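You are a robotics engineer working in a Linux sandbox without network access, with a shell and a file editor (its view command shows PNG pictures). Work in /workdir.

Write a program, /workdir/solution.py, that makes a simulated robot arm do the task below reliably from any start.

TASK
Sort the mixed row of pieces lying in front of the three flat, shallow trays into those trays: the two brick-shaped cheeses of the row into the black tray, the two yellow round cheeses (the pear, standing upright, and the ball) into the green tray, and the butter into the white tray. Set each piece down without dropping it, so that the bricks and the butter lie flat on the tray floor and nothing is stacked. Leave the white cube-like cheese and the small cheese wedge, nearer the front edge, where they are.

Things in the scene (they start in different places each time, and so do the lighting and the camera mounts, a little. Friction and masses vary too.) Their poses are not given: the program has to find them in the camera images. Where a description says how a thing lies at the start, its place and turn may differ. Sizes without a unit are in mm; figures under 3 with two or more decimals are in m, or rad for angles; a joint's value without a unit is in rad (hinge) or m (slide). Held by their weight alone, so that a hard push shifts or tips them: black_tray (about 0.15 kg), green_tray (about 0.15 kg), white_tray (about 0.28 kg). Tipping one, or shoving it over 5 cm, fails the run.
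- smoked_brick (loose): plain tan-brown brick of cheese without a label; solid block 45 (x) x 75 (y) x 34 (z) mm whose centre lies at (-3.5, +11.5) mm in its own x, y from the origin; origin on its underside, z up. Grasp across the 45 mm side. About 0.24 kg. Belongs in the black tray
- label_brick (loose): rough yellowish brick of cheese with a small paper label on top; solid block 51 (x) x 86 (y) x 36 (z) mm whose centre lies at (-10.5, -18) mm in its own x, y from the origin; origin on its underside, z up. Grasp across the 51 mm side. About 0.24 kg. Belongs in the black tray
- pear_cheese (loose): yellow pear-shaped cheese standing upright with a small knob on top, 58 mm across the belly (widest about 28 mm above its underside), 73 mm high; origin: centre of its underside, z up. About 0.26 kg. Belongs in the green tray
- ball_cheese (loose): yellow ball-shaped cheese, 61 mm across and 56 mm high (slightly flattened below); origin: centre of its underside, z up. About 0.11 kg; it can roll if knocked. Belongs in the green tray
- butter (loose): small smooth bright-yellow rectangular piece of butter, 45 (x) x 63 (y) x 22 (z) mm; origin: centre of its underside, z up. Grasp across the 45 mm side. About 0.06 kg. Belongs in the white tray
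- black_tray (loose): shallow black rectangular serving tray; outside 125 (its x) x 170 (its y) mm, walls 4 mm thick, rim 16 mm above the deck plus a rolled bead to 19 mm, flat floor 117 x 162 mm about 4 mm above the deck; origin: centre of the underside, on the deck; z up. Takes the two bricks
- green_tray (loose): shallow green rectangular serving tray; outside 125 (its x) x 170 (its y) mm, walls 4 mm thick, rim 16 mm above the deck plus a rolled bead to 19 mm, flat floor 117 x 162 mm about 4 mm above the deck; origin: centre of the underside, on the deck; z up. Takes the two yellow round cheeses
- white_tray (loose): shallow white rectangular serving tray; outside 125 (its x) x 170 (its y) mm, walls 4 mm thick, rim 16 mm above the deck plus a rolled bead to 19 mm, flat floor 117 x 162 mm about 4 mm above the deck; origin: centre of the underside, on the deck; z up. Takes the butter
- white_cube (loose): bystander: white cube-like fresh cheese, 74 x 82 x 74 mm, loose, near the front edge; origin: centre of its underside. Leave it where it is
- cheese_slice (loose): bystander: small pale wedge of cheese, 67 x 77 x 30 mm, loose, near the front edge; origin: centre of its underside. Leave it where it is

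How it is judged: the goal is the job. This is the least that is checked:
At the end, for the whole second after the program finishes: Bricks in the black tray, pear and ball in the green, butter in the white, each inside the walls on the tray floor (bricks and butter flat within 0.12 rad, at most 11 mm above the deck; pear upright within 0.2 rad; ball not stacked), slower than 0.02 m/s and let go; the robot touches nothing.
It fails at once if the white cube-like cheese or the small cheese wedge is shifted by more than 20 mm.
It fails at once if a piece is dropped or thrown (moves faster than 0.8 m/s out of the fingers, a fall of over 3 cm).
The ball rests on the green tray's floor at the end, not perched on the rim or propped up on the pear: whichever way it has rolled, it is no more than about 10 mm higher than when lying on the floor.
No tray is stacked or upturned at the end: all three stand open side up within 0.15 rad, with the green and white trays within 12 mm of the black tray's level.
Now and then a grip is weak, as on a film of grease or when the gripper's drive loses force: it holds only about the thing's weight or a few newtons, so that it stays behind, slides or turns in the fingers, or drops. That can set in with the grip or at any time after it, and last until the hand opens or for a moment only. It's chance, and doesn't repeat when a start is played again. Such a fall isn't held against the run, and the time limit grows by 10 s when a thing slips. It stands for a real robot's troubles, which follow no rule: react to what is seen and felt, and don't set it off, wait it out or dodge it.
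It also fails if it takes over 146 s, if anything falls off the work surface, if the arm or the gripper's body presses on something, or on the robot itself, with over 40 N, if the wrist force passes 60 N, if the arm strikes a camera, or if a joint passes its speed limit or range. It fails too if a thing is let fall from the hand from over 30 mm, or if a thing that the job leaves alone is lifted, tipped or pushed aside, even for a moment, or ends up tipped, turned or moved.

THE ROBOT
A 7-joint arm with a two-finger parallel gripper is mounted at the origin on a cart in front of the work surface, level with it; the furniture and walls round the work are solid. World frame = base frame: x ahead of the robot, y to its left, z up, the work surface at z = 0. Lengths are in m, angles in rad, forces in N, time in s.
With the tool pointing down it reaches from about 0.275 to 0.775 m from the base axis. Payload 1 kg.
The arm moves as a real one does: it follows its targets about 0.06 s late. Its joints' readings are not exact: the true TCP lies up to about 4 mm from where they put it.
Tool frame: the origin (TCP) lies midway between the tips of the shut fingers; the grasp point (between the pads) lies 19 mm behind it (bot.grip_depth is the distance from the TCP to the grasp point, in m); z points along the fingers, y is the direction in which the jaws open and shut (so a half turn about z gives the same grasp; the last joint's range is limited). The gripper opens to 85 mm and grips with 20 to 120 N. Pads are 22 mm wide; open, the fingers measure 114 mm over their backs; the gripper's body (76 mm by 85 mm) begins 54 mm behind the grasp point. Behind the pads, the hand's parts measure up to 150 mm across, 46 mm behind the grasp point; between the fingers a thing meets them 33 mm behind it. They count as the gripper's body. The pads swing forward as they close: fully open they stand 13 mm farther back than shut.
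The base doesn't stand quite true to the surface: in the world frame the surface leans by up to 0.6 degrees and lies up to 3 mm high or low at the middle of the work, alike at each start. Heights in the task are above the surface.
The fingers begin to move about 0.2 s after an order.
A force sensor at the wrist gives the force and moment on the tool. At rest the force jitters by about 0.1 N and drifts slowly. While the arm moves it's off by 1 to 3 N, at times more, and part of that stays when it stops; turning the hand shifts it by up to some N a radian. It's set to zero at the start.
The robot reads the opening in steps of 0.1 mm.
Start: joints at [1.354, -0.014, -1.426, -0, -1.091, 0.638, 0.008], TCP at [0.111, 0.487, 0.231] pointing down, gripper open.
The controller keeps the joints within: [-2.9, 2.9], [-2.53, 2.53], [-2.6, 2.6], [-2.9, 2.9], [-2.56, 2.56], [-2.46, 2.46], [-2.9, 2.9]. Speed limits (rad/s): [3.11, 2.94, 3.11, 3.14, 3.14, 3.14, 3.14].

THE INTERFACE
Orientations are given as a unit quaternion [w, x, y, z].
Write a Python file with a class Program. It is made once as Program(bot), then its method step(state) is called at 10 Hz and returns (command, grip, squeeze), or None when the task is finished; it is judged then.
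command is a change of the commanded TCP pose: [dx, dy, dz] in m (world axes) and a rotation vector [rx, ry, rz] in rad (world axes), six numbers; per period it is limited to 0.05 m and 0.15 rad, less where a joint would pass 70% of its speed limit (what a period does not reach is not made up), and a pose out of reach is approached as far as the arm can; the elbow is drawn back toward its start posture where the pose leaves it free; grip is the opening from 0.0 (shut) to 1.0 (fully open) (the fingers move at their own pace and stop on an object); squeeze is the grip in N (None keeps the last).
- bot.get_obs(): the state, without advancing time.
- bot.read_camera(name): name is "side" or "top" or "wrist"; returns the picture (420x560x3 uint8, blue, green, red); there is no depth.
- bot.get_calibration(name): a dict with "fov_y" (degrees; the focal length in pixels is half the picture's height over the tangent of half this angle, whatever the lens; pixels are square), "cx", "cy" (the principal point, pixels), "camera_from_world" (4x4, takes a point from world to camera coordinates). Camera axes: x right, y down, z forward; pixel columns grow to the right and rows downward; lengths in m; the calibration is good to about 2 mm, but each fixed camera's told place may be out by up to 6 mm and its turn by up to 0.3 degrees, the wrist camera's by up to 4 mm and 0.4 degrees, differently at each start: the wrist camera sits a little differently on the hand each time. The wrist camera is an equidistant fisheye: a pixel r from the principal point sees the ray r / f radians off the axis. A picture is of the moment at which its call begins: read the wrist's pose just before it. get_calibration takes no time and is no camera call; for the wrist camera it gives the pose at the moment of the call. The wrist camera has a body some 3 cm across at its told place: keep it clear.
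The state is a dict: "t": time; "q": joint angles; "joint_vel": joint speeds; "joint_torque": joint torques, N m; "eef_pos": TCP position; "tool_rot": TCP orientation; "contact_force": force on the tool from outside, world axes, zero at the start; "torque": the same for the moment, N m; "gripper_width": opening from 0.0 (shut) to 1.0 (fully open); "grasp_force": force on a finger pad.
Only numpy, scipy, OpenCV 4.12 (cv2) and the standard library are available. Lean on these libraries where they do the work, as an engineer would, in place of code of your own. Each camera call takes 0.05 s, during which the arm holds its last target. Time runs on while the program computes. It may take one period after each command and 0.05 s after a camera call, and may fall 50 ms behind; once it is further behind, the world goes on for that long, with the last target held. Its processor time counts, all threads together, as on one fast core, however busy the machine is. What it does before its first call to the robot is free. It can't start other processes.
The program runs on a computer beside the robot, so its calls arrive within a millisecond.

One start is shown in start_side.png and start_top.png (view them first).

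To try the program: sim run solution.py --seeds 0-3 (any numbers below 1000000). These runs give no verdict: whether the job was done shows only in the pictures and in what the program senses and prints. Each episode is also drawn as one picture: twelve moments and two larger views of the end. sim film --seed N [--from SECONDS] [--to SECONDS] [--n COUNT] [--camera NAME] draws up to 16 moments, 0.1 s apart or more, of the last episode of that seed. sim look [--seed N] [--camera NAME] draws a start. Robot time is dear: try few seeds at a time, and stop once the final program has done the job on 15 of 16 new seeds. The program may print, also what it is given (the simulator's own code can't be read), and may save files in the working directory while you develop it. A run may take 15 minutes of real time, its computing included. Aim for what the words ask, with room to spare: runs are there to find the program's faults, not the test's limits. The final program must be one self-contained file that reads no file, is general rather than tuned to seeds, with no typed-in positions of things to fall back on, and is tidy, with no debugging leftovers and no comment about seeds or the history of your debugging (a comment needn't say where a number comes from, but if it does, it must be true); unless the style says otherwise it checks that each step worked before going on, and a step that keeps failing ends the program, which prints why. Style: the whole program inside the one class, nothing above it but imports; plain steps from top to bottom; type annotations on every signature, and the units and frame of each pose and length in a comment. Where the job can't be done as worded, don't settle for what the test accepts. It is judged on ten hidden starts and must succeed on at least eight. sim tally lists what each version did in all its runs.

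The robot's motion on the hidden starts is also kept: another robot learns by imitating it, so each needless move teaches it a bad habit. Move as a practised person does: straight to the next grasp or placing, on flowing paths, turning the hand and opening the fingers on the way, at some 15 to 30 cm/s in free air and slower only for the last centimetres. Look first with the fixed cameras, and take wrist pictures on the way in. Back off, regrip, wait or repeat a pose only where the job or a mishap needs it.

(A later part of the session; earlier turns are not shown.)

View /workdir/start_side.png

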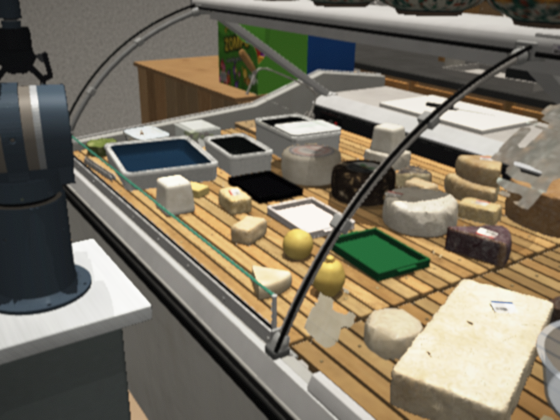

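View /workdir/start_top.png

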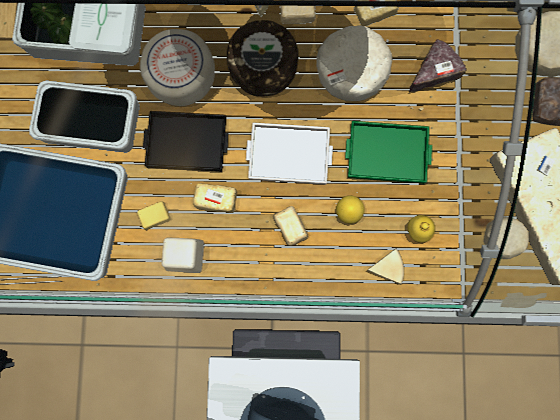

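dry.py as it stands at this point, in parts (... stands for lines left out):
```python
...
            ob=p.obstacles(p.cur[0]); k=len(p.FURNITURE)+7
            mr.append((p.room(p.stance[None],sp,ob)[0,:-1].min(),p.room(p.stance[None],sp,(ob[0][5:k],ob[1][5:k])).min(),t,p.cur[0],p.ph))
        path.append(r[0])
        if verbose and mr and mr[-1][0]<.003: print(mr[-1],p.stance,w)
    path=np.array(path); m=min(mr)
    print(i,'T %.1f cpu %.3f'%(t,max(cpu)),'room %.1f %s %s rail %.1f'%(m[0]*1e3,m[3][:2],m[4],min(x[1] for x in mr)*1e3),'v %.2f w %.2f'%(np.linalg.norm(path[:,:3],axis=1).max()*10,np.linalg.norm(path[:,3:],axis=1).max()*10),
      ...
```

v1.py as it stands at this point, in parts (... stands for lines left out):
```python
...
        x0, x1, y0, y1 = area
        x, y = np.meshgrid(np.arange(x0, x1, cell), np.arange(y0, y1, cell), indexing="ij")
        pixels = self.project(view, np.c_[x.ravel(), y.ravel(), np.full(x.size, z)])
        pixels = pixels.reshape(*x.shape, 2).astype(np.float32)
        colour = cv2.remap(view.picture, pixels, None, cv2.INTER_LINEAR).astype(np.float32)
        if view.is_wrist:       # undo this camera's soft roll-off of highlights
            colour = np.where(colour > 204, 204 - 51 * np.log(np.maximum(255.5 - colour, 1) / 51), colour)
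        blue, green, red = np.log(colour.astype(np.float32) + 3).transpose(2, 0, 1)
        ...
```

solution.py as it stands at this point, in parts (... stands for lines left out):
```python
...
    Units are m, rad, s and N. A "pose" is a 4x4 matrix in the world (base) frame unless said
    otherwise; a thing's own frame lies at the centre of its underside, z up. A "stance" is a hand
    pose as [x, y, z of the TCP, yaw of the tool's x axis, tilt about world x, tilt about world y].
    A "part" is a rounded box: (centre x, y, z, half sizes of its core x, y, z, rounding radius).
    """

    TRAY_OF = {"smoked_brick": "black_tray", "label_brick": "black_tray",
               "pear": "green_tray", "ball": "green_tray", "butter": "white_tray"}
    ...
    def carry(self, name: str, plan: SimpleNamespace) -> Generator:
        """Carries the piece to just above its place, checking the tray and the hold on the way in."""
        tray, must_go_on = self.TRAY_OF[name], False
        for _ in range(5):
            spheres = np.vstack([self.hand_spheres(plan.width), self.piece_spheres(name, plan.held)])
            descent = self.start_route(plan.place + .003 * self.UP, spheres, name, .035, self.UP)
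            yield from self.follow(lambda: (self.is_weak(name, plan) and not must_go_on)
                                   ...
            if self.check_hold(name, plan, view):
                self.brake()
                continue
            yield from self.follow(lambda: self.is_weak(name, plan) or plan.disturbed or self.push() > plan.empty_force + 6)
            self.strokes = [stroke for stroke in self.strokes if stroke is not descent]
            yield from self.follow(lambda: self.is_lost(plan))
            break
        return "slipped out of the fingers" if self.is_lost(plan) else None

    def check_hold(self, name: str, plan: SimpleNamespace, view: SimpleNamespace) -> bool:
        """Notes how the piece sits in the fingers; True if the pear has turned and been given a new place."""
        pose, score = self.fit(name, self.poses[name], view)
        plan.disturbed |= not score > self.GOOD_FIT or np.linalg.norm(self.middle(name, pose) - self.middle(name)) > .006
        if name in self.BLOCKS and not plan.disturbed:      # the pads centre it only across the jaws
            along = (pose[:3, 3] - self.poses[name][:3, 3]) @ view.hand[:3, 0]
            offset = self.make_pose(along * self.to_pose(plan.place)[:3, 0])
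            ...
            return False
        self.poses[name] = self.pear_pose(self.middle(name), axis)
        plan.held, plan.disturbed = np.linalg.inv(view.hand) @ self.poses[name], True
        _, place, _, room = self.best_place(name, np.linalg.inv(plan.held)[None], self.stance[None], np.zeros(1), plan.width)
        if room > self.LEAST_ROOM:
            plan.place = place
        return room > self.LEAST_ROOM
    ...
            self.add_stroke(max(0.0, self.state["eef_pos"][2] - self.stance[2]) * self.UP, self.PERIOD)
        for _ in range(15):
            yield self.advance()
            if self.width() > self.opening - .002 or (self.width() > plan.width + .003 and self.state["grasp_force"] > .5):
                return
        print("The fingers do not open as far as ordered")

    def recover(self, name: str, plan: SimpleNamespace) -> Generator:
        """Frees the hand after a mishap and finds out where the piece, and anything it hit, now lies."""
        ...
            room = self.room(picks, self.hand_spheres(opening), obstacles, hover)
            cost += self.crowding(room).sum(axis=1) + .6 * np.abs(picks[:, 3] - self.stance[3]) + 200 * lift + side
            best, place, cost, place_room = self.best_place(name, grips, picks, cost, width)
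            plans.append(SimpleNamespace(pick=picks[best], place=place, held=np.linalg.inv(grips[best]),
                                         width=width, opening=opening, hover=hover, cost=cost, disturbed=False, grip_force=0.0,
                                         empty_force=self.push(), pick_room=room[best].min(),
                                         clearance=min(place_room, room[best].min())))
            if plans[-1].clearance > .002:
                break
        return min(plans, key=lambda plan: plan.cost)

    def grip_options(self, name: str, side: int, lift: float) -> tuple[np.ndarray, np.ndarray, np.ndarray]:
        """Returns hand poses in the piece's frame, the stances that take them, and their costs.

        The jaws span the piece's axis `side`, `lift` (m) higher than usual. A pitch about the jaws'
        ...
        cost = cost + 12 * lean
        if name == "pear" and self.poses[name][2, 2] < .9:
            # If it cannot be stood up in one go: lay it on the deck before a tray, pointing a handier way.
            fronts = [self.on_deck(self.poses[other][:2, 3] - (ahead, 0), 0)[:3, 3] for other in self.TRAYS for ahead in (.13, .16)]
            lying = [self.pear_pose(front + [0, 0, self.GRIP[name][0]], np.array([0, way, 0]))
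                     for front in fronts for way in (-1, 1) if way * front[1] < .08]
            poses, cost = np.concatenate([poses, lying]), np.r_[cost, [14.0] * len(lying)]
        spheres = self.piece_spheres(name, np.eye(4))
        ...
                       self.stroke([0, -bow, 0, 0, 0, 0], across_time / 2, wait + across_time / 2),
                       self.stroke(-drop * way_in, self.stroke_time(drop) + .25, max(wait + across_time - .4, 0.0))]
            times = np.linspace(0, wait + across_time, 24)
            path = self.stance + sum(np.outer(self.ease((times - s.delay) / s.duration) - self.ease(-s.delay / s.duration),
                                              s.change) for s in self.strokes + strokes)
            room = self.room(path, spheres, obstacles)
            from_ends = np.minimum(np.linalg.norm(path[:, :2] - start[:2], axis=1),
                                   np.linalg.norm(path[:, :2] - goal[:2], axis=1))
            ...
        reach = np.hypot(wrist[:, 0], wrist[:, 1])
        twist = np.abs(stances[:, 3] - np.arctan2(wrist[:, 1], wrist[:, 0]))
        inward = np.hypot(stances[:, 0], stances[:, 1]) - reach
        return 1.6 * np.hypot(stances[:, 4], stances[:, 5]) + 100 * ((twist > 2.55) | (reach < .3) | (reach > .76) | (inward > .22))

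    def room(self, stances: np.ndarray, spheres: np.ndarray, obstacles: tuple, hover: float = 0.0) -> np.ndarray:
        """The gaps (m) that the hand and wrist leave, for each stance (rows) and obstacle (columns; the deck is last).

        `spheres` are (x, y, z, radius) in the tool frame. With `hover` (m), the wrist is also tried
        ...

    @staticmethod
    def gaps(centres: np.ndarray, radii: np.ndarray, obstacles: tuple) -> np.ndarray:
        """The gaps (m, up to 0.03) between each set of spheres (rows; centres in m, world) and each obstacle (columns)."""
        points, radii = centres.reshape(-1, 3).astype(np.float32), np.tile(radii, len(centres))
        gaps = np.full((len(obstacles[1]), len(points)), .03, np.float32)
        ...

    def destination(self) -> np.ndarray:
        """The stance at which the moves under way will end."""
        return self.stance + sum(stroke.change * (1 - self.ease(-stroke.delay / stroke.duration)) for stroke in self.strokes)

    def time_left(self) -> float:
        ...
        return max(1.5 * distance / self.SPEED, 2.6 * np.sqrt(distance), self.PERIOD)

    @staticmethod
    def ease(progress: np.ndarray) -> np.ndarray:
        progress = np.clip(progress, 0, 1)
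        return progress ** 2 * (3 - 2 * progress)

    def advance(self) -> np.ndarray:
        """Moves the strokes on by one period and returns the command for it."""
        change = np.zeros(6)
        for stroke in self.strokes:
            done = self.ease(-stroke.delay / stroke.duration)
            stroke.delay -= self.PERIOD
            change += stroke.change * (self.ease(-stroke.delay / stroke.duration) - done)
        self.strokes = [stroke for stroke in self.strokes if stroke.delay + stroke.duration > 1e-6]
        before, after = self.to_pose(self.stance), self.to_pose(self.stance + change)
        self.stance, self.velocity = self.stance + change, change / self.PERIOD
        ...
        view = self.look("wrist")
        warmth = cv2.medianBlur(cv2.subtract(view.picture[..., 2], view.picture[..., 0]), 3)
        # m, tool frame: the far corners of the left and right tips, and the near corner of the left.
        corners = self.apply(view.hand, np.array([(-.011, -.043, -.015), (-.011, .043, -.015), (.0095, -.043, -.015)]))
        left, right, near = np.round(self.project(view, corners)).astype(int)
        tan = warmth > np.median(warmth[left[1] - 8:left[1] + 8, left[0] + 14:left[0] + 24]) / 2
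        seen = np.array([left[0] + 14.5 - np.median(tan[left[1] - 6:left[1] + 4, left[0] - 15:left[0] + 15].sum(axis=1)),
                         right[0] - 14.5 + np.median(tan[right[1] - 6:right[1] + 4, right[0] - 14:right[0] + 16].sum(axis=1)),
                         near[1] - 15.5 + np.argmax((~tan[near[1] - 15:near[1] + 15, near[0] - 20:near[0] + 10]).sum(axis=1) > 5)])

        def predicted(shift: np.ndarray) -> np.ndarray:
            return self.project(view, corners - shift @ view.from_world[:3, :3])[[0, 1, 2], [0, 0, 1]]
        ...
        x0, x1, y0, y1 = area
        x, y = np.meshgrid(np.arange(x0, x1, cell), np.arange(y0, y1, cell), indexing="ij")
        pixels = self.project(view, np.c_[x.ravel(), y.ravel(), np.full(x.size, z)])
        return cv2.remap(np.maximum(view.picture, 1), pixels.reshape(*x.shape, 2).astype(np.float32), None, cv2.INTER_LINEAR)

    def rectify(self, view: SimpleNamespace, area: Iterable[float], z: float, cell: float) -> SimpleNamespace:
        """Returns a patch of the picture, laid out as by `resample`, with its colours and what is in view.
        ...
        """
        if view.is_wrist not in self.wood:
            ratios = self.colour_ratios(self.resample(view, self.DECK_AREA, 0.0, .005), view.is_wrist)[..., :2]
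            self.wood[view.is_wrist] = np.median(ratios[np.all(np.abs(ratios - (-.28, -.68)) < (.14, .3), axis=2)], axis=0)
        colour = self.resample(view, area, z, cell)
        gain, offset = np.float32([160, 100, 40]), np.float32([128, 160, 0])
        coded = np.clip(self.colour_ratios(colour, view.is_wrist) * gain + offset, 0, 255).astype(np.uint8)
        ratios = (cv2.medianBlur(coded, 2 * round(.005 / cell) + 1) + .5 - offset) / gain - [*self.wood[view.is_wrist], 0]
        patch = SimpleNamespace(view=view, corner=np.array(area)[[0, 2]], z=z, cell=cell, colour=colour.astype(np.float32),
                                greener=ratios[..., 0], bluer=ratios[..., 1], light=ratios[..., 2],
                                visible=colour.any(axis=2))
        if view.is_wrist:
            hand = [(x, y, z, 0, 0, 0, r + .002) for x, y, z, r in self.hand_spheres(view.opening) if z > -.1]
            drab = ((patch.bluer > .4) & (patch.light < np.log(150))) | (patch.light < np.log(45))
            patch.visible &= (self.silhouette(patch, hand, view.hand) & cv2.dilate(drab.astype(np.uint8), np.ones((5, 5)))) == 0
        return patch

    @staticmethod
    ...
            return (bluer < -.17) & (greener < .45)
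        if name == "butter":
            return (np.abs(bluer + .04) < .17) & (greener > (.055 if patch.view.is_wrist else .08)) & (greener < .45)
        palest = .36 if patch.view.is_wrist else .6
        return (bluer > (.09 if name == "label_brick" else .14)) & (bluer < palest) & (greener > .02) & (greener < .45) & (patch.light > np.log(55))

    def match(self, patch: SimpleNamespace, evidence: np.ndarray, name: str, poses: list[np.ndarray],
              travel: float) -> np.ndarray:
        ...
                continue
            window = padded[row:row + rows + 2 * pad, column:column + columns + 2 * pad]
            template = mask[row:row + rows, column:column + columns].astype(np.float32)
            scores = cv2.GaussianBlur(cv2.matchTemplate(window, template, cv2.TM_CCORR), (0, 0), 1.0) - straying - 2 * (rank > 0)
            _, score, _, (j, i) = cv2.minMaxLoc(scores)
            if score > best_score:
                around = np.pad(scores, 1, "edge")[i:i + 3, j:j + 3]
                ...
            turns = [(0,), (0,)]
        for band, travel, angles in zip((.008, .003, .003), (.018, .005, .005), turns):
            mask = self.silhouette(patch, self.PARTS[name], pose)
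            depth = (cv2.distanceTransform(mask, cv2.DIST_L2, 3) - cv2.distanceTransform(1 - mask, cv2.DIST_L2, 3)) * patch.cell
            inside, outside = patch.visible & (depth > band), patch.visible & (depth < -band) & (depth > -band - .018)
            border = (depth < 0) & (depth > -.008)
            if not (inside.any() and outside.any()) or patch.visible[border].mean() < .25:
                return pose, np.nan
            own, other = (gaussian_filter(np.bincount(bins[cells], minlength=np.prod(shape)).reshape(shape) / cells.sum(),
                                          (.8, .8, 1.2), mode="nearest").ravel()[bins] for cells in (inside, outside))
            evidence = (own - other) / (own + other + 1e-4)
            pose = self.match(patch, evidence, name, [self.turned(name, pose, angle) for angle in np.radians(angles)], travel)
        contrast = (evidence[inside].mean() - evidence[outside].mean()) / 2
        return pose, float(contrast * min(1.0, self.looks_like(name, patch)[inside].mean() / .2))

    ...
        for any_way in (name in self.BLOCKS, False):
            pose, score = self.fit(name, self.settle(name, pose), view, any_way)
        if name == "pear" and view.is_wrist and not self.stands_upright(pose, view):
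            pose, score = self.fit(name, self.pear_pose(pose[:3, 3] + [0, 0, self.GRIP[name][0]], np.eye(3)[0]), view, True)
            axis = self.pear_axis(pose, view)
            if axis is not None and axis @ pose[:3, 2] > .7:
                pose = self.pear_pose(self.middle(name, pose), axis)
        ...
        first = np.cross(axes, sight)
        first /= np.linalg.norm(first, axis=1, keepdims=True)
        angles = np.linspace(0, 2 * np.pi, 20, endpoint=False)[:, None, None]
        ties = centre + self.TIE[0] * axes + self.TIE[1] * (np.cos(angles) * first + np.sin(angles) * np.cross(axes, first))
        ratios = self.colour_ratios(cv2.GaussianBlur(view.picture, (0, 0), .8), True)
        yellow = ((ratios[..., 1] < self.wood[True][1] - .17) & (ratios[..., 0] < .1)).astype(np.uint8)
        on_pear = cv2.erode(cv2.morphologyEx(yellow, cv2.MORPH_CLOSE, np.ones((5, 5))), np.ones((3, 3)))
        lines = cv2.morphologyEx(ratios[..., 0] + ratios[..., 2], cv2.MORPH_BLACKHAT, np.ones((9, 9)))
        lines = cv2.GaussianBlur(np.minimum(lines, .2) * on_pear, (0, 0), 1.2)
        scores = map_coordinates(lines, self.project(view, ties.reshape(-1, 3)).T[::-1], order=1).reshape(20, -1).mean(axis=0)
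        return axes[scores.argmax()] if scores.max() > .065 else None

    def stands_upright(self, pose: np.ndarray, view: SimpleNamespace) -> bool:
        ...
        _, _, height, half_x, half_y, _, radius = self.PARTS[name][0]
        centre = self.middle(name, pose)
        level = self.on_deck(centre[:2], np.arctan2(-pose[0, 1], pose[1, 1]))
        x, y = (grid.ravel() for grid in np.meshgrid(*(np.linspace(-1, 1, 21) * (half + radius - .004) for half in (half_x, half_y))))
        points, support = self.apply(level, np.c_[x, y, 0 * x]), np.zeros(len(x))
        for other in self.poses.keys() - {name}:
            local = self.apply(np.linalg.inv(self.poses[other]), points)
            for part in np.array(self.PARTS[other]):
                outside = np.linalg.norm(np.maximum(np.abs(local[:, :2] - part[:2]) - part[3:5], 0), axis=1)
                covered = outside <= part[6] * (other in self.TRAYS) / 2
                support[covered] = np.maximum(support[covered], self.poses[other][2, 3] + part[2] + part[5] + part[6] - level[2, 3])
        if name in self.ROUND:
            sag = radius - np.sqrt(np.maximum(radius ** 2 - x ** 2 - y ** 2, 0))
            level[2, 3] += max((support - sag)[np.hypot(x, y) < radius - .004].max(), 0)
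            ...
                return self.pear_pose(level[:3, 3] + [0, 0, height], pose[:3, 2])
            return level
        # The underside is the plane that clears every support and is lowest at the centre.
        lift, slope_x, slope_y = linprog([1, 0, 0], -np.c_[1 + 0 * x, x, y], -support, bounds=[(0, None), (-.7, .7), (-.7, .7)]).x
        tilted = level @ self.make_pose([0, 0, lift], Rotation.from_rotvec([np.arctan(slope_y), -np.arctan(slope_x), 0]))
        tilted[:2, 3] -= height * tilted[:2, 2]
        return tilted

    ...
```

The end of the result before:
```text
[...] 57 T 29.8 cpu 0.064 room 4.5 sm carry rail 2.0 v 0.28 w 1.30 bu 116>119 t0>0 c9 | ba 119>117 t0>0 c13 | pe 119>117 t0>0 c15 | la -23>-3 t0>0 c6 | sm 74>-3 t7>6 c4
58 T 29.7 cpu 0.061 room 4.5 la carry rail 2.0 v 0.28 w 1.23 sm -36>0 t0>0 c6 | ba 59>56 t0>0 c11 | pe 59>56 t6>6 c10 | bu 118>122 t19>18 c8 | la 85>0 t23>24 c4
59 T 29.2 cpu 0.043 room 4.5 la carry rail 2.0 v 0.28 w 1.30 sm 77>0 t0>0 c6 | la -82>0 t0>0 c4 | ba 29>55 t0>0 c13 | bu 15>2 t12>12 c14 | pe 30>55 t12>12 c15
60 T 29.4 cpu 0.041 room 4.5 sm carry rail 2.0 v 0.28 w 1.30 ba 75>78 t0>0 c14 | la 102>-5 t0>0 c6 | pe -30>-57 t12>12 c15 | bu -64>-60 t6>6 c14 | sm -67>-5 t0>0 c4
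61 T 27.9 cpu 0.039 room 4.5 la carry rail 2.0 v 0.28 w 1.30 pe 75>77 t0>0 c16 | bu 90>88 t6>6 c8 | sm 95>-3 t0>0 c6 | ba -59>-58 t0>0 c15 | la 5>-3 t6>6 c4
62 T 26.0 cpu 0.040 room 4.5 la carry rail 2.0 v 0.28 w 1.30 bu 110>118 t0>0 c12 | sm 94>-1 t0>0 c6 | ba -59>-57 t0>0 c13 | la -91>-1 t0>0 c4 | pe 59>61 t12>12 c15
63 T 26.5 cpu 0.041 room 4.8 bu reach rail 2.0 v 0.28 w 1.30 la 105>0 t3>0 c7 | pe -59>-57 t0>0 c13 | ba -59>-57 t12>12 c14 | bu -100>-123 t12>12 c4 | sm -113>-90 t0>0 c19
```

```bash
cd /workdir && export OMP_NUM_THREADS=1 && python3 - <<'E'
d=open('dry.py').read()
d=d.replace("print(mr[-1],p.stance,w)","print(mr[-1],p.stance,w,names(p)[p.room(p.stance[None],sp,ob)[0,:-1].argmin()])")
d=d.replace("def run(","""def names(p):
    o=['furn%d'%i for i in range(6)]+['rail']*7
    for n in p.poses:
        if n!=p.cur[0]: o+=[n]*(len(p.PARTS[n])-(n in p.TRAYS))
    return o
def run(""")
open('dry.py','w').write(d)
E
python3 dry.py 45 46 2 39 33
```

```text
(np.float64(-0.005899905227124691), np.float64(0.00583518292274788), 2.9000000000000012, 'label_brick', 'reach') [ 0.482  0.313  0.012  1.501 -0.    -0.   ] 0.051000000000000004 furn0
(np.float64(-0.005899905227124691), np.float64(0.00583518292274788), 3.0000000000000013, 'label_brick', 'reach') [ 0.482  0.313  0.012  1.501 -0.    -0.   ] 0.051000000000000004 furn0
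(np.float64(-0.005899905227124691), np.float64(0.00971004691420909), 3.1000000000000014, 'label_brick', 'carry') [ 0.482  0.313  0.016  1.501 -0.    -0.   ] 0.051000000000000004 furn0
(np.float64(-0.005899905227124691), np.float64(0.019082615564496724), 3.2000000000000015, 'label_brick', 'carry') [ 0.482  0.313  0.025  1.501 -0.    -0.   ] 0.051000000000000004 furn0
(np.float64(-0.005453018471598625), np.float64(0.029999999329447746), 3.3000000000000016, 'label_brick', 'carry') [ 0.482  0.313  0.037  1.499 -0.    -0.   ] 0.051000000000000004 furn0
(np.float64(-6.575185398105532e-05), np.float64(0.029999999329447746), 3.4000000000000017, 'label_brick', 'carry') [ 0.484  0.307  0.047  1.473 -0.    -0.   ] 0.051000000000000004 furn0
45 T 26.2 cpu 0.042 room -5.9 la reach rail 2.0 v 0.28 w 1.29 la 85>2 t0>0 c6 | ba 59>58 t0>0 c13 | pe 75>74 t0>0 c16 | bu 75>64 t0>0 c11 | sm 108>93 t6>6 c19
(np.float64(-0.003306159982457757), np.float64(0.0058804753419042935), 2.800000000000001, 'label_brick', 'reach') [ 0.471  0.308  0.012  1.169 -0.    -0.   ] 0.051000000000000004 furn0
(np.float64(-0.003306159982457757), np.float64(0.005817906301171907), 2.9000000000000012, 'label_brick', 'reach') [ 0.471  0.308  0.012  1.169 -0.    -0.   ] 0.051000000000000004 furn0
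(np.float64(-0.003306159982457757), np.float64(0.009698823548230463), 3.0000000000000013, 'label_brick', 'carry') [ 0.471  0.308  0.016  1.169 -0.    -0.   ] 0.051000000000000004 furn0
(np.float64(-0.003306159982457757), np.float64(0.019113764987699546), 3.1000000000000014, 'label_brick', 'carry') [ 0.471  0.308  0.025  1.169 -0.    -0.   ] 0.051000000000000004 furn0
(np.float64(-0.0032225975301116705), np.float64(0.029999999329447746), 3.2000000000000015, 'label_brick', 'carry') [ 0.472  0.308  0.037  1.167 -0.    -0.   ] 0.051000000000000004 furn0
(np.float64(-0.0020739082247018814), np.float64(0.029999999329447746), 3.3000000000000016, 'label_brick', 'carry') [ 0.475  0.306  0.047  1.137 -0.    -0.   ] 0.051000000000000004 furn0
(np.float64(0.00036224981886334717), np.float64(0.029999999329447746), 3.4000000000000017, 'label_brick', 'carry') [ 0.482  0.303  0.053  1.077 -0.    -0.   ] 0.051000000000000004 furn0
46 T 25.9 cpu 0.036 room -3.3 la reach rail 2.0 v 0.28 w 1.30 la 67>-1 t0>0 c6 | bu -56>-58 t0>0 c15 | sm 32>-1 t0>0 c4 | ba -59>-59 t0>0 c13 | pe -59>-59 t18>18 c15
(np.float64(-0.0024400483816862106), np.float64(0.005876923698552341), 2.800000000000001, 'label_brick', 'reach') [ 0.47   0.307  0.012  1.833  0.    -0.   ] 0.051000000000000004 furn0
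(np.float64(-0.0024400483816862106), np.float64(0.00583402328471628), 2.9000000000000012, 'label_brick', 'reach') [ 0.47   0.307  0.012  1.833  0.    -0.   ] 0.051000000000000004 furn0
(np.float64(-0.0024400483816862106), np.float64(0.009709511318243238), 3.0000000000000013, 'label_brick', 'carry') [ 0.47   0.307  0.016  1.833  0.    -0.   ] 0.051000000000000004 furn0
(np.float64(-0.0024400483816862106), np.float64(0.019086448262991114), 3.1000000000000014, 'label_brick', 'carry') [ 0.47   0.307  0.025  1.833  0.    -0.   ] 0.051000000000000004 furn0
(np.float64(-0.0021794408094137907), np.float64(0.029999999329447746), 3.2000000000000015, 'label_brick', 'carry') [ 0.47   0.306  0.037  1.831  0.    -0.   ] 0.051000000000000004 furn0
(np.float64(0.001028766273520887), np.float64(0.029999999329447746), 3.3000000000000016, 'label_brick', 'carry') [ 0.472  0.303  0.047  1.809  0.    -0.   ] 0.051000000000000004 furn0
2 T 27.2 cpu 0.037 room -2.4 la reach rail 2.0 v 0.28 w 1.30 la 105>4 t0>0 c6 | pe 59>58 t0>0 c13 | ba 59>58 t12>12 c14 | sm -31>4 t0>0 c4 | bu -81>-90 t0>0 c15
(np.float64(-0.000785060110501945), np.float64(0.005825342479039977), 2.9000000000000012, 'label_brick', 'reach') [ 0.472  0.307  0.012  1.361 -0.    -0.   ] 0.051000000000000004 furn0
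(np.float64(-0.000785060110501945), np.float64(0.005825342479039977), 3.0000000000000013, 'label_brick', 'reach') [ 0.472  0.307  0.012  1.361 -0.    -0.   ] 0.051000000000000004 furn0
(np.float64(-0.000785060110501945), np.float64(0.00970622804715318), 3.1000000000000014, 'label_brick', 'carry') [ 0.472  0.307  0.016  1.361 -0.    -0.   ] 0.051000000000000004 furn0
(np.float64(-0.000785060110501945), np.float64(0.01912094773400478), 3.2000000000000015, 'label_brick', 'carry') [ 0.472  0.307  0.025  1.361 -0.    -0.   ] 0.051000000000000004 furn0
(np.float64(-0.0007424031500704587), np.float64(0.029999999329447746), 3.3000000000000016, 'label_brick', 'carry') [ 0.473  0.307  0.037  1.359 -0.    -0.   ] 0.051000000000000004 furn0
(np.float64(-0.00014775381714571267), np.float64(0.029999999329447746), 3.4000000000000017, 'label_brick', 'carry') [ 0.475  0.306  0.047  1.334 -0.    -0.   ] 0.051000000000000004 furn0
(np.float64(0.0011506142327561975), np.float64(0.029999999329447746), 3.5000000000000018, 'label_brick', 'carry') [ 0.481  0.304  0.053  1.282 -0.    -0.   ] 0.051000000000000004 furn0
39 T 27.2 cpu 0.039 room -0.8 la reach rail 2.0 v 0.28 w 1.30 la 77>-3 t0>0 c6 | ba -59>-62 t0>0 c13 | pe -59>-62 t0>0 c14 | sm -66>-3 t0>0 c4 | bu 70>57 t6>6 c15
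(np.float64(9.483975736657158e-05), np.float64(0.00585718596958852), 2.9000000000000012, 'smoked_brick', 'reach') [ 0.455  0.266  0.013  1.187 -0.    -0.   ] 0.045 white_cube
(np.float64(9.483975736657158e-05), np.float64(0.00585718596958852), 3.0000000000000013, 'smoked_brick', 'reach') [ 0.455  0.266  0.013  1.187 -0.    -0.   ] 0.045 white_cube
(np.float64(-2.7481221422931412e-06), np.float64(0.009733465657079625), 3.1000000000000014, 'smoked_brick', 'carry') [ 0.455  0.266  0.017  1.187 -0.    -0.   ] 0.04499999999999999 white_cube
(np.float64(-2.7481221422931412e-06), np.float64(0.019115944179576537), 3.2000000000000015, 'smoked_brick', 'carry') [ 0.455  0.266  0.026  1.187 -0.    -0.   ] 0.04499999999999999 white_cube
(np.float64(0.00022810815426055342), np.float64(0.029999999329447746), 3.3000000000000016, 'smoked_brick', 'carry') [ 0.455  0.266  0.038  1.185 -0.    -0.   ] 0.04499999999999999 white_cube
33 T 28.8 cpu 0.045 room -0.0 sm carry rail 2.0 v 0.28 w 1.30 sm 67>-4 t0>0 c6 | la -2>-4 t0>0 c4 | pe -59>-62 t0>0 c13 | bu -112>-122 t0>0 c15 | ba -104>-107 t12>12 c12
```

```bash
cd /workdir && python3 - <<'E'
s=open('solution.py').read()
def rep(a,b):
    global s
    assert s.count(a)==1,a
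    s=s.replace(a,b)
rep('''            yield from self.follow(lambda: self.is_weak(name, plan) or plan.disturbed or self.push() > plan.empty_force + 6)
            self.strokes = [stroke for stroke in self.strokes if stroke is not descent]
            yield from self.follow(lambda: self.is_lost(plan))
            break
        return "slipped out of the fingers" if self.is_lost(plan) else None
''','''            # A piece that may have slid in the fingers is left to the slow descent of the next step.
            yield from self.follow(lambda: self.is_weak(name, plan) or plan.disturbed
                                   or self.push() > plan.empty_force + 6)
            self.strokes = [stroke for stroke in self.strokes if stroke is not descent]
            yield from self.follow(lambda: self.is_lost(plan))
            return "slipped out of the fingers" if self.is_lost(plan) else None
        raise RuntimeError(f"{name} keeps shifting in the fingers")
''')
rep('''        for _ in range(5):
            spheres = np''','''        for _ in range(self.TRIES):
            spheres = np''')
rep('''            if self.width() > self.opening - .002 or (self.width() > plan.width + .003 and self.state["grasp_force"] > .5):
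                return
        print("The fingers do not open as far as ordered")
''','''            is_pressing = self.state["grasp_force"] > .5
            if self.width() > self.opening - .002 or (self.width() > plan.width + .003 and is_pressing):
                return
        if is_pressing:
            raise RuntimeError("the fingers do not open")
''')
rep('''    A "part" is a rounded box: (centre x, y, z, half sizes of its core x, y, z, rounding radius).
''','''    A "part" is a rounded box: (centre x, y, z, half sizes of its core x, y, z, rounding radius).
    The steps are generators that yield one command per period and return a mishap, if there was one.
''')
rep('''            plans.append(SimpleNamespace(pick=picks[best], place=place, held=np.linalg.inv(grips[best]),
                                         width=width, opening=opening, hover=hover, cost=cost, disturbed=False, grip_force=0.0,
                                         empty_force=self.push(), pick_room=room[best].min(),
                                         clearance=min(place_room, room[best].min())))
''','''            plans.append(SimpleNamespace(
                pick=picks[best], place=place,                  # stances
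                held=np.linalg.inv(grips[best]),                # the piece's pose in the tool frame
                width=width, opening=opening,                   # m, between the pads: gripping, and coming in
                hover=hover,                                    # m, above the pick: where the descent starts
                pick_room=room[best].min(),                     # m, the least gap at the pick
                clearance=min(place_room, room[best].min()),    # m, the least gap at either end
                grip_force=0.0, empty_force=self.push(),        # N: on a pad once gripped; on the empty hand
                cost=cost, disturbed=False))
''')
rep('''        plan.disturbed |= not score > self.GOOD_FIT or np.linalg.norm(self.middle(name, pose) - self.middle(name)) > .006
''','''        has_moved = np.linalg.norm(self.middle(name, pose) - self.middle(name)) > .006
        plan.disturbed |= has_moved or not score > self.GOOD_FIT
''')
rep('''        _, place, _, room = self.best_place(name, np.linalg.inv(plan.held)[None], self.stance[None], np.zeros(1), plan.width)
''','''        grip = np.linalg.inv(plan.held)
        _, place, _, room = self.best_place(name, grip[None], self.stance[None], np.zeros(1), plan.width)
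''')
rep('''            fronts = [self.on_deck(self.poses[other][:2, 3] - (ahead, 0), 0)[:3, 3] for other in self.TRAYS for ahead in (.13, .16)]
''','''            fronts = [self.on_deck(self.poses[other][:2, 3] - (ahead, 0), 0)[:3, 3]
                      for other in self.TRAYS for ahead in (.13, .16)]
''')
rep('''            path = self.stance + sum(np.outer(self.ease((times - s.delay) / s.duration) - self.ease(-s.delay / s.duration),
                                              s.change) for s in self.strokes + strokes)
''','''            path = self.stance + sum(np.outer(self.progress(stroke, times) - self.progress(stroke), stroke.change)
                                     for stroke in self.strokes + strokes)
''')
rep('''sum(stroke.change * (1 - self.ease(-stroke.delay / stroke.duration)) for stroke in self.strokes)''','''sum(stroke.change * (1 - self.progress(stroke)) for stroke in self.strokes)''')
rep('''    def ease(progress: np.ndarray) -> np.ndarray:
        progress = np.clip(progress, 0, 1)
        return progress ** 2 * (3 - 2 * progress)
''','''    def progress(stroke: SimpleNamespace, ahead: np.ndarray | float = 0.0) -> np.ndarray:
        """The share of the stroke that is done `ahead` (s) from now."""
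        time = np.clip((ahead - stroke.delay) / stroke.duration, 0, 1)
        return time ** 2 * (3 - 2 * time)
''')
rep('''            done = self.ease(-stroke.delay / stroke.duration)
            stroke.delay -= self.PERIOD
            change += stroke.change * (self.ease(-stroke.delay / stroke.duration) - done)
''','''            change += stroke.change * (self.progress(stroke, self.PERIOD) - self.progress(stroke))
            stroke.delay -= self.PERIOD
''')
rep('''        return 1.6 * np.hypot(stances[:, 4], stances[:, 5]) + 100 * ((twist > 2.55) | (reach < .3) | (reach > .76) | (inward > .22))
''','''        out_of_range = (twist > 2.55) | (reach < .3) | (reach > .76) | (inward > .22)
        return 1.6 * np.hypot(stances[:, 4], stances[:, 5]) + 100 * out_of_range
''')
rep('''        """The gaps (m, up to 0.03) between each set of spheres (rows; centres in m, world) and each obstacle (columns)."""''','''        """The gaps (m, up to 0.03) between each set of spheres (rows; m, world) and each obstacle (columns)."""''')
rep('''        """The gaps (m) that the hand and wrist leave, for each stance (rows) and obstacle (columns; the deck is last).''','''        """The gaps (m) that the hand and wrist leave, for each stance (rows) and obstacle (columns; deck last).''')
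rep('''        seen = np.array([left[0] + 14.5 - np.median(tan[left[1] - 6:left[1] + 4, left[0] - 15:left[0] + 15].sum(axis=1)),
                         right[0] - 14.5 + np.median(tan[right[1] - 6:right[1] + 4, right[0] - 14:right[0] + 16].sum(axis=1)),
                         near[1] - 15.5 + np.argmax((~tan[near[1] - 15:near[1] + 15, near[0] - 20:near[0] + 10]).sum(axis=1) > 5)])
''','''        left_rows = tan[left[1] - 6:left[1] + 4, left[0] - 15:left[0] + 15]
        right_rows = tan[right[1] - 6:right[1] + 4, right[0] - 14:right[0] + 16]
        near_rows = tan[near[1] - 15:near[1] + 15, near[0] - 20:near[0] + 10]
        seen = np.array([left[0] + 14.5 - np.median(left_rows.sum(axis=1)),     # pixels: two columns and a row
                         right[0] - 14.5 + np.median(right_rows.sum(axis=1)),
                         near[1] - 15.5 + np.argmax((~near_rows).sum(axis=1) > 5)])
''')
rep('''        corners = self.apply(view.hand, np.array([(-.011, -.043, -.015), (-.011, .043, -.015), (.0095, -.043, -.015)]))
''','''        tips = np.array([(-.011, -.043, -.015), (-.011, .043, -.015), (.0095, -.043, -.015)])
        corners = self.apply(view.hand, tips)
''')
rep('''        return cv2.remap(np.maximum(view.picture, 1), pixels.reshape(*x.shape, 2).astype(np.float32), None, cv2.INTER_LINEAR)
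''','''        pixels = pixels.reshape(*x.shape, 2).astype(np.float32)
        return cv2.remap(np.maximum(view.picture, 1), pixels, None, cv2.INTER_LINEAR)
''')
rep('''            self.wood[view.is_wrist] = np.median(ratios[np.all(np.abs(ratios - (-.28, -.68)) < (.14, .3), axis=2)], axis=0)
''','''            is_wood = np.all(np.abs(ratios - (-.28, -.68)) < (.14, .3), axis=2)
            self.wood[view.is_wrist] = np.median(ratios[is_wood], axis=0)
''')
rep('''        ratios = (cv2.medianBlur(coded, 2 * round(.005 / cell) + 1) + .5 - offset) / gain - [*self.wood[view.is_wrist], 0]
        patch = SimpleNamespace(view=view, corner=np.array(area)[[0, 2]], z=z, cell=cell, colour=colour.astype(np.float32),
                                greener=ratios[..., 0], bluer=ratios[..., 1], light=ratios[..., 2],
                                visible=colour.any(axis=2))
''','''        smooth = cv2.medianBlur(coded, 2 * round(.005 / cell) + 1)
        ratios = (smooth + .5 - offset) / gain - [*self.wood[view.is_wrist], 0]
        patch = SimpleNamespace(view=view, corner=np.array(area)[[0, 2]], z=z, cell=cell,
                                colour=colour.astype(np.float32), visible=colour.any(axis=2),
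                                greener=ratios[..., 0], bluer=ratios[..., 1], light=ratios[..., 2])
''')
rep('''            patch.visible &= (self.silhouette(patch, hand, view.hand) & cv2.dilate(drab.astype(np.uint8), np.ones((5, 5)))) == 0
''','''            drab = cv2.dilate(drab.astype(np.uint8), np.ones((5, 5)))
            patch.visible &= (self.silhouette(patch, hand, view.hand) & drab) == 0
''')
rep('''        palest = .36 if patch.view.is_wrist else .6
        return (bluer > (.09 if name == "label_brick" else .14)) & (bluer < palest) & (greener > .02) & (greener < .45) & (patch.light > np.log(55))
''','''        yellowest, palest = .09 if name == "label_brick" else .14, .36 if patch.view.is_wrist else .6
        return (bluer > yellowest) & (bluer < palest) & (greener > .02) & (greener < .45) & (patch.light > np.log(55))
''')
rep('''            scores = cv2.GaussianBlur(cv2.matchTemplate(window, template, cv2.TM_CCORR), (0, 0), 1.0) - straying - 2 * (rank > 0)
''','''            covered = cv2.matchTemplate(window, template, cv2.TM_CCORR)
            scores = cv2.GaussianBlur(covered, (0, 0), 1.0) - straying - 2 * (rank > 0)
''')
rep('''            depth = (cv2.distanceTransform(mask, cv2.DIST_L2, 3) - cv2.distanceTransform(1 - mask, cv2.DIST_L2, 3)) * patch.cell
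''','''            depth = cv2.distanceTransform(mask, cv2.DIST_L2, 3) - cv2.distanceTransform(1 - mask, cv2.DIST_L2, 3)
            depth *= patch.cell     # m, inward from the outline
''')
rep('''            own, other = (gaussian_filter(np.bincount(bins[cells], minlength=np.prod(shape)).reshape(shape) / cells.sum(),
                                          (.8, .8, 1.2), mode="nearest").ravel()[bins] for cells in (inside, outside))
''','''            shares = (np.bincount(bins[cells], minlength=np.prod(shape)) / cells.sum() for cells in (inside, outside))
            own, other = (gaussian_filter(share.reshape(shape), (.8, .8, 1.2), mode="nearest").ravel()[bins]
                          for share in shares)
''')
rep('''            pose = self.match(patch, evidence, name, [self.turned(name, pose, angle) for angle in np.radians(angles)], travel)
''','''            candidates = [self.turned(name, pose, angle) for angle in np.radians(angles)]
            pose = self.match(patch, evidence, name, candidates, travel)
''')
rep('''            pose, score = self.fit(name, self.pear_pose(pose[:3, 3] + [0, 0, self.GRIP[name][0]], np.eye(3)[0]), view, True)
''','''            lying = self.pear_pose(pose[:3, 3] + [0, 0, self.GRIP[name][0]], np.eye(3)[0])
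            pose, score = self.fit(name, lying, view, any_way=True)
''')
rep('''        ties = centre + self.TIE[0] * axes + self.TIE[1] * (np.cos(angles) * first + np.sin(angles) * np.cross(axes, first))
''','''        rings = np.cos(angles) * first + np.sin(angles) * np.cross(axes, first)
        ties = centre + self.TIE[0] * axes + self.TIE[1] * rings
''')
rep('''        scores = map_coordinates(lines, self.project(view, ties.reshape(-1, 3)).T[::-1], order=1).reshape(20, -1).mean(axis=0)
''','''        pixels = self.project(view, ties.reshape(-1, 3))
        scores = map_coordinates(lines, pixels.T[::-1], order=1).reshape(len(angles), -1).mean(axis=0)
''')
rep('''        x, y = (grid.ravel() for grid in np.meshgrid(*(np.linspace(-1, 1, 21) * (half + radius - .004) for half in (half_x, half_y))))
''','''        steps = (np.linspace(-1, 1, 21) * (half + radius - .004) for half in (half_x, half_y))
        x, y = (grid.ravel() for grid in np.meshgrid(*steps))       # m, the piece's frame: points of its underside
''')
rep('''                support[covered] = np.maximum(support[covered], self.poses[other][2, 3] + part[2] + part[5] + part[6] - level[2, 3])
''','''                top = self.poses[other][2, 3] + part[2] + part[5] + part[6]
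                support[covered] = np.maximum(support[covered], top - level[2, 3])
''')
rep('''        lift, slope_x, slope_y = linprog([1, 0, 0], -np.c_[1 + 0 * x, x, y], -support, bounds=[(0, None), (-.7, .7), (-.7, .7)]).x
        tilted = level @ self.make_pose([0, 0, lift], Rotation.from_rotvec([np.arctan(slope_y), -np.arctan(slope_x), 0]))
''','''        bounds = [(0, None), (-.7, .7), (-.7, .7)]
        lift, slope_x, slope_y = linprog([1, 0, 0], -np.c_[1 + 0 * x, x, y], -support, bounds=bounds).x
        tilted = level @ self.make_pose([0, 0, lift], Rotation.from_rotvec(np.arctan([slope_y, -slope_x, 0])))
''')
open('solution.py','w').write(s)
E
awk 'length>120{print FILENAME": "FNR": "length": "$0}' solution.py; grep -n "\.ease\b" solution.py; python3 - <<'E'
import ast
t=ast.parse(open('/workdir/solution.py').read()); src=open('/workdir/solution.py').read()
for n in ast.walk(t):
    if isinstance(n,ast.FunctionDef):
        if n.returns is None or any(a.annotation is None and a.arg!='self' for a in n.args.args): print('unannotated',n.name)
        if src.count(n.name)<2: print('unused',n.name)
        if not ast.get_docstring(n): print('nodoc',n.name)
for n in t.body[-1].body:
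    if isinstance(n,ast.Assign):
        for x in ast.walk(n.targets[0]):
            if isinstance(x,ast.Name) and src.count(x.id)<2: print('unused',x.id)
print([type(n).__name__ for n in t.body])
E
python3 -m pyflakes solution.py
```

```text
solution.py: 513: 122:         if np.linalg.norm((goal - start)[:2]) < .008 and np.linalg.norm((goal - start)[3:]) < .15:      # already above it
solution.py: 880: 121:     def fit(self, name: str, pose: np.ndarray, view: SimpleNamespace, any_way: bool = False) -> tuple[np.ndarray, float]:
unused __init__
nodoc __init__
nodoc step
nodoc sort_row
nodoc add_stroke
nodoc time_left
nodoc hand_pose
nodoc stands_upright
nodoc on_deck
nodoc make_pose
nodoc apply
nodoc to_pose
nodoc to_stance
nodoc predicted
nodoc find
['ImportFrom', 'ImportFrom', 'ImportFrom', 'ImportFrom', 'Import', 'Import', 'ImportFrom', 'ImportFrom', 'ImportFrom', 'ClassDef']
```

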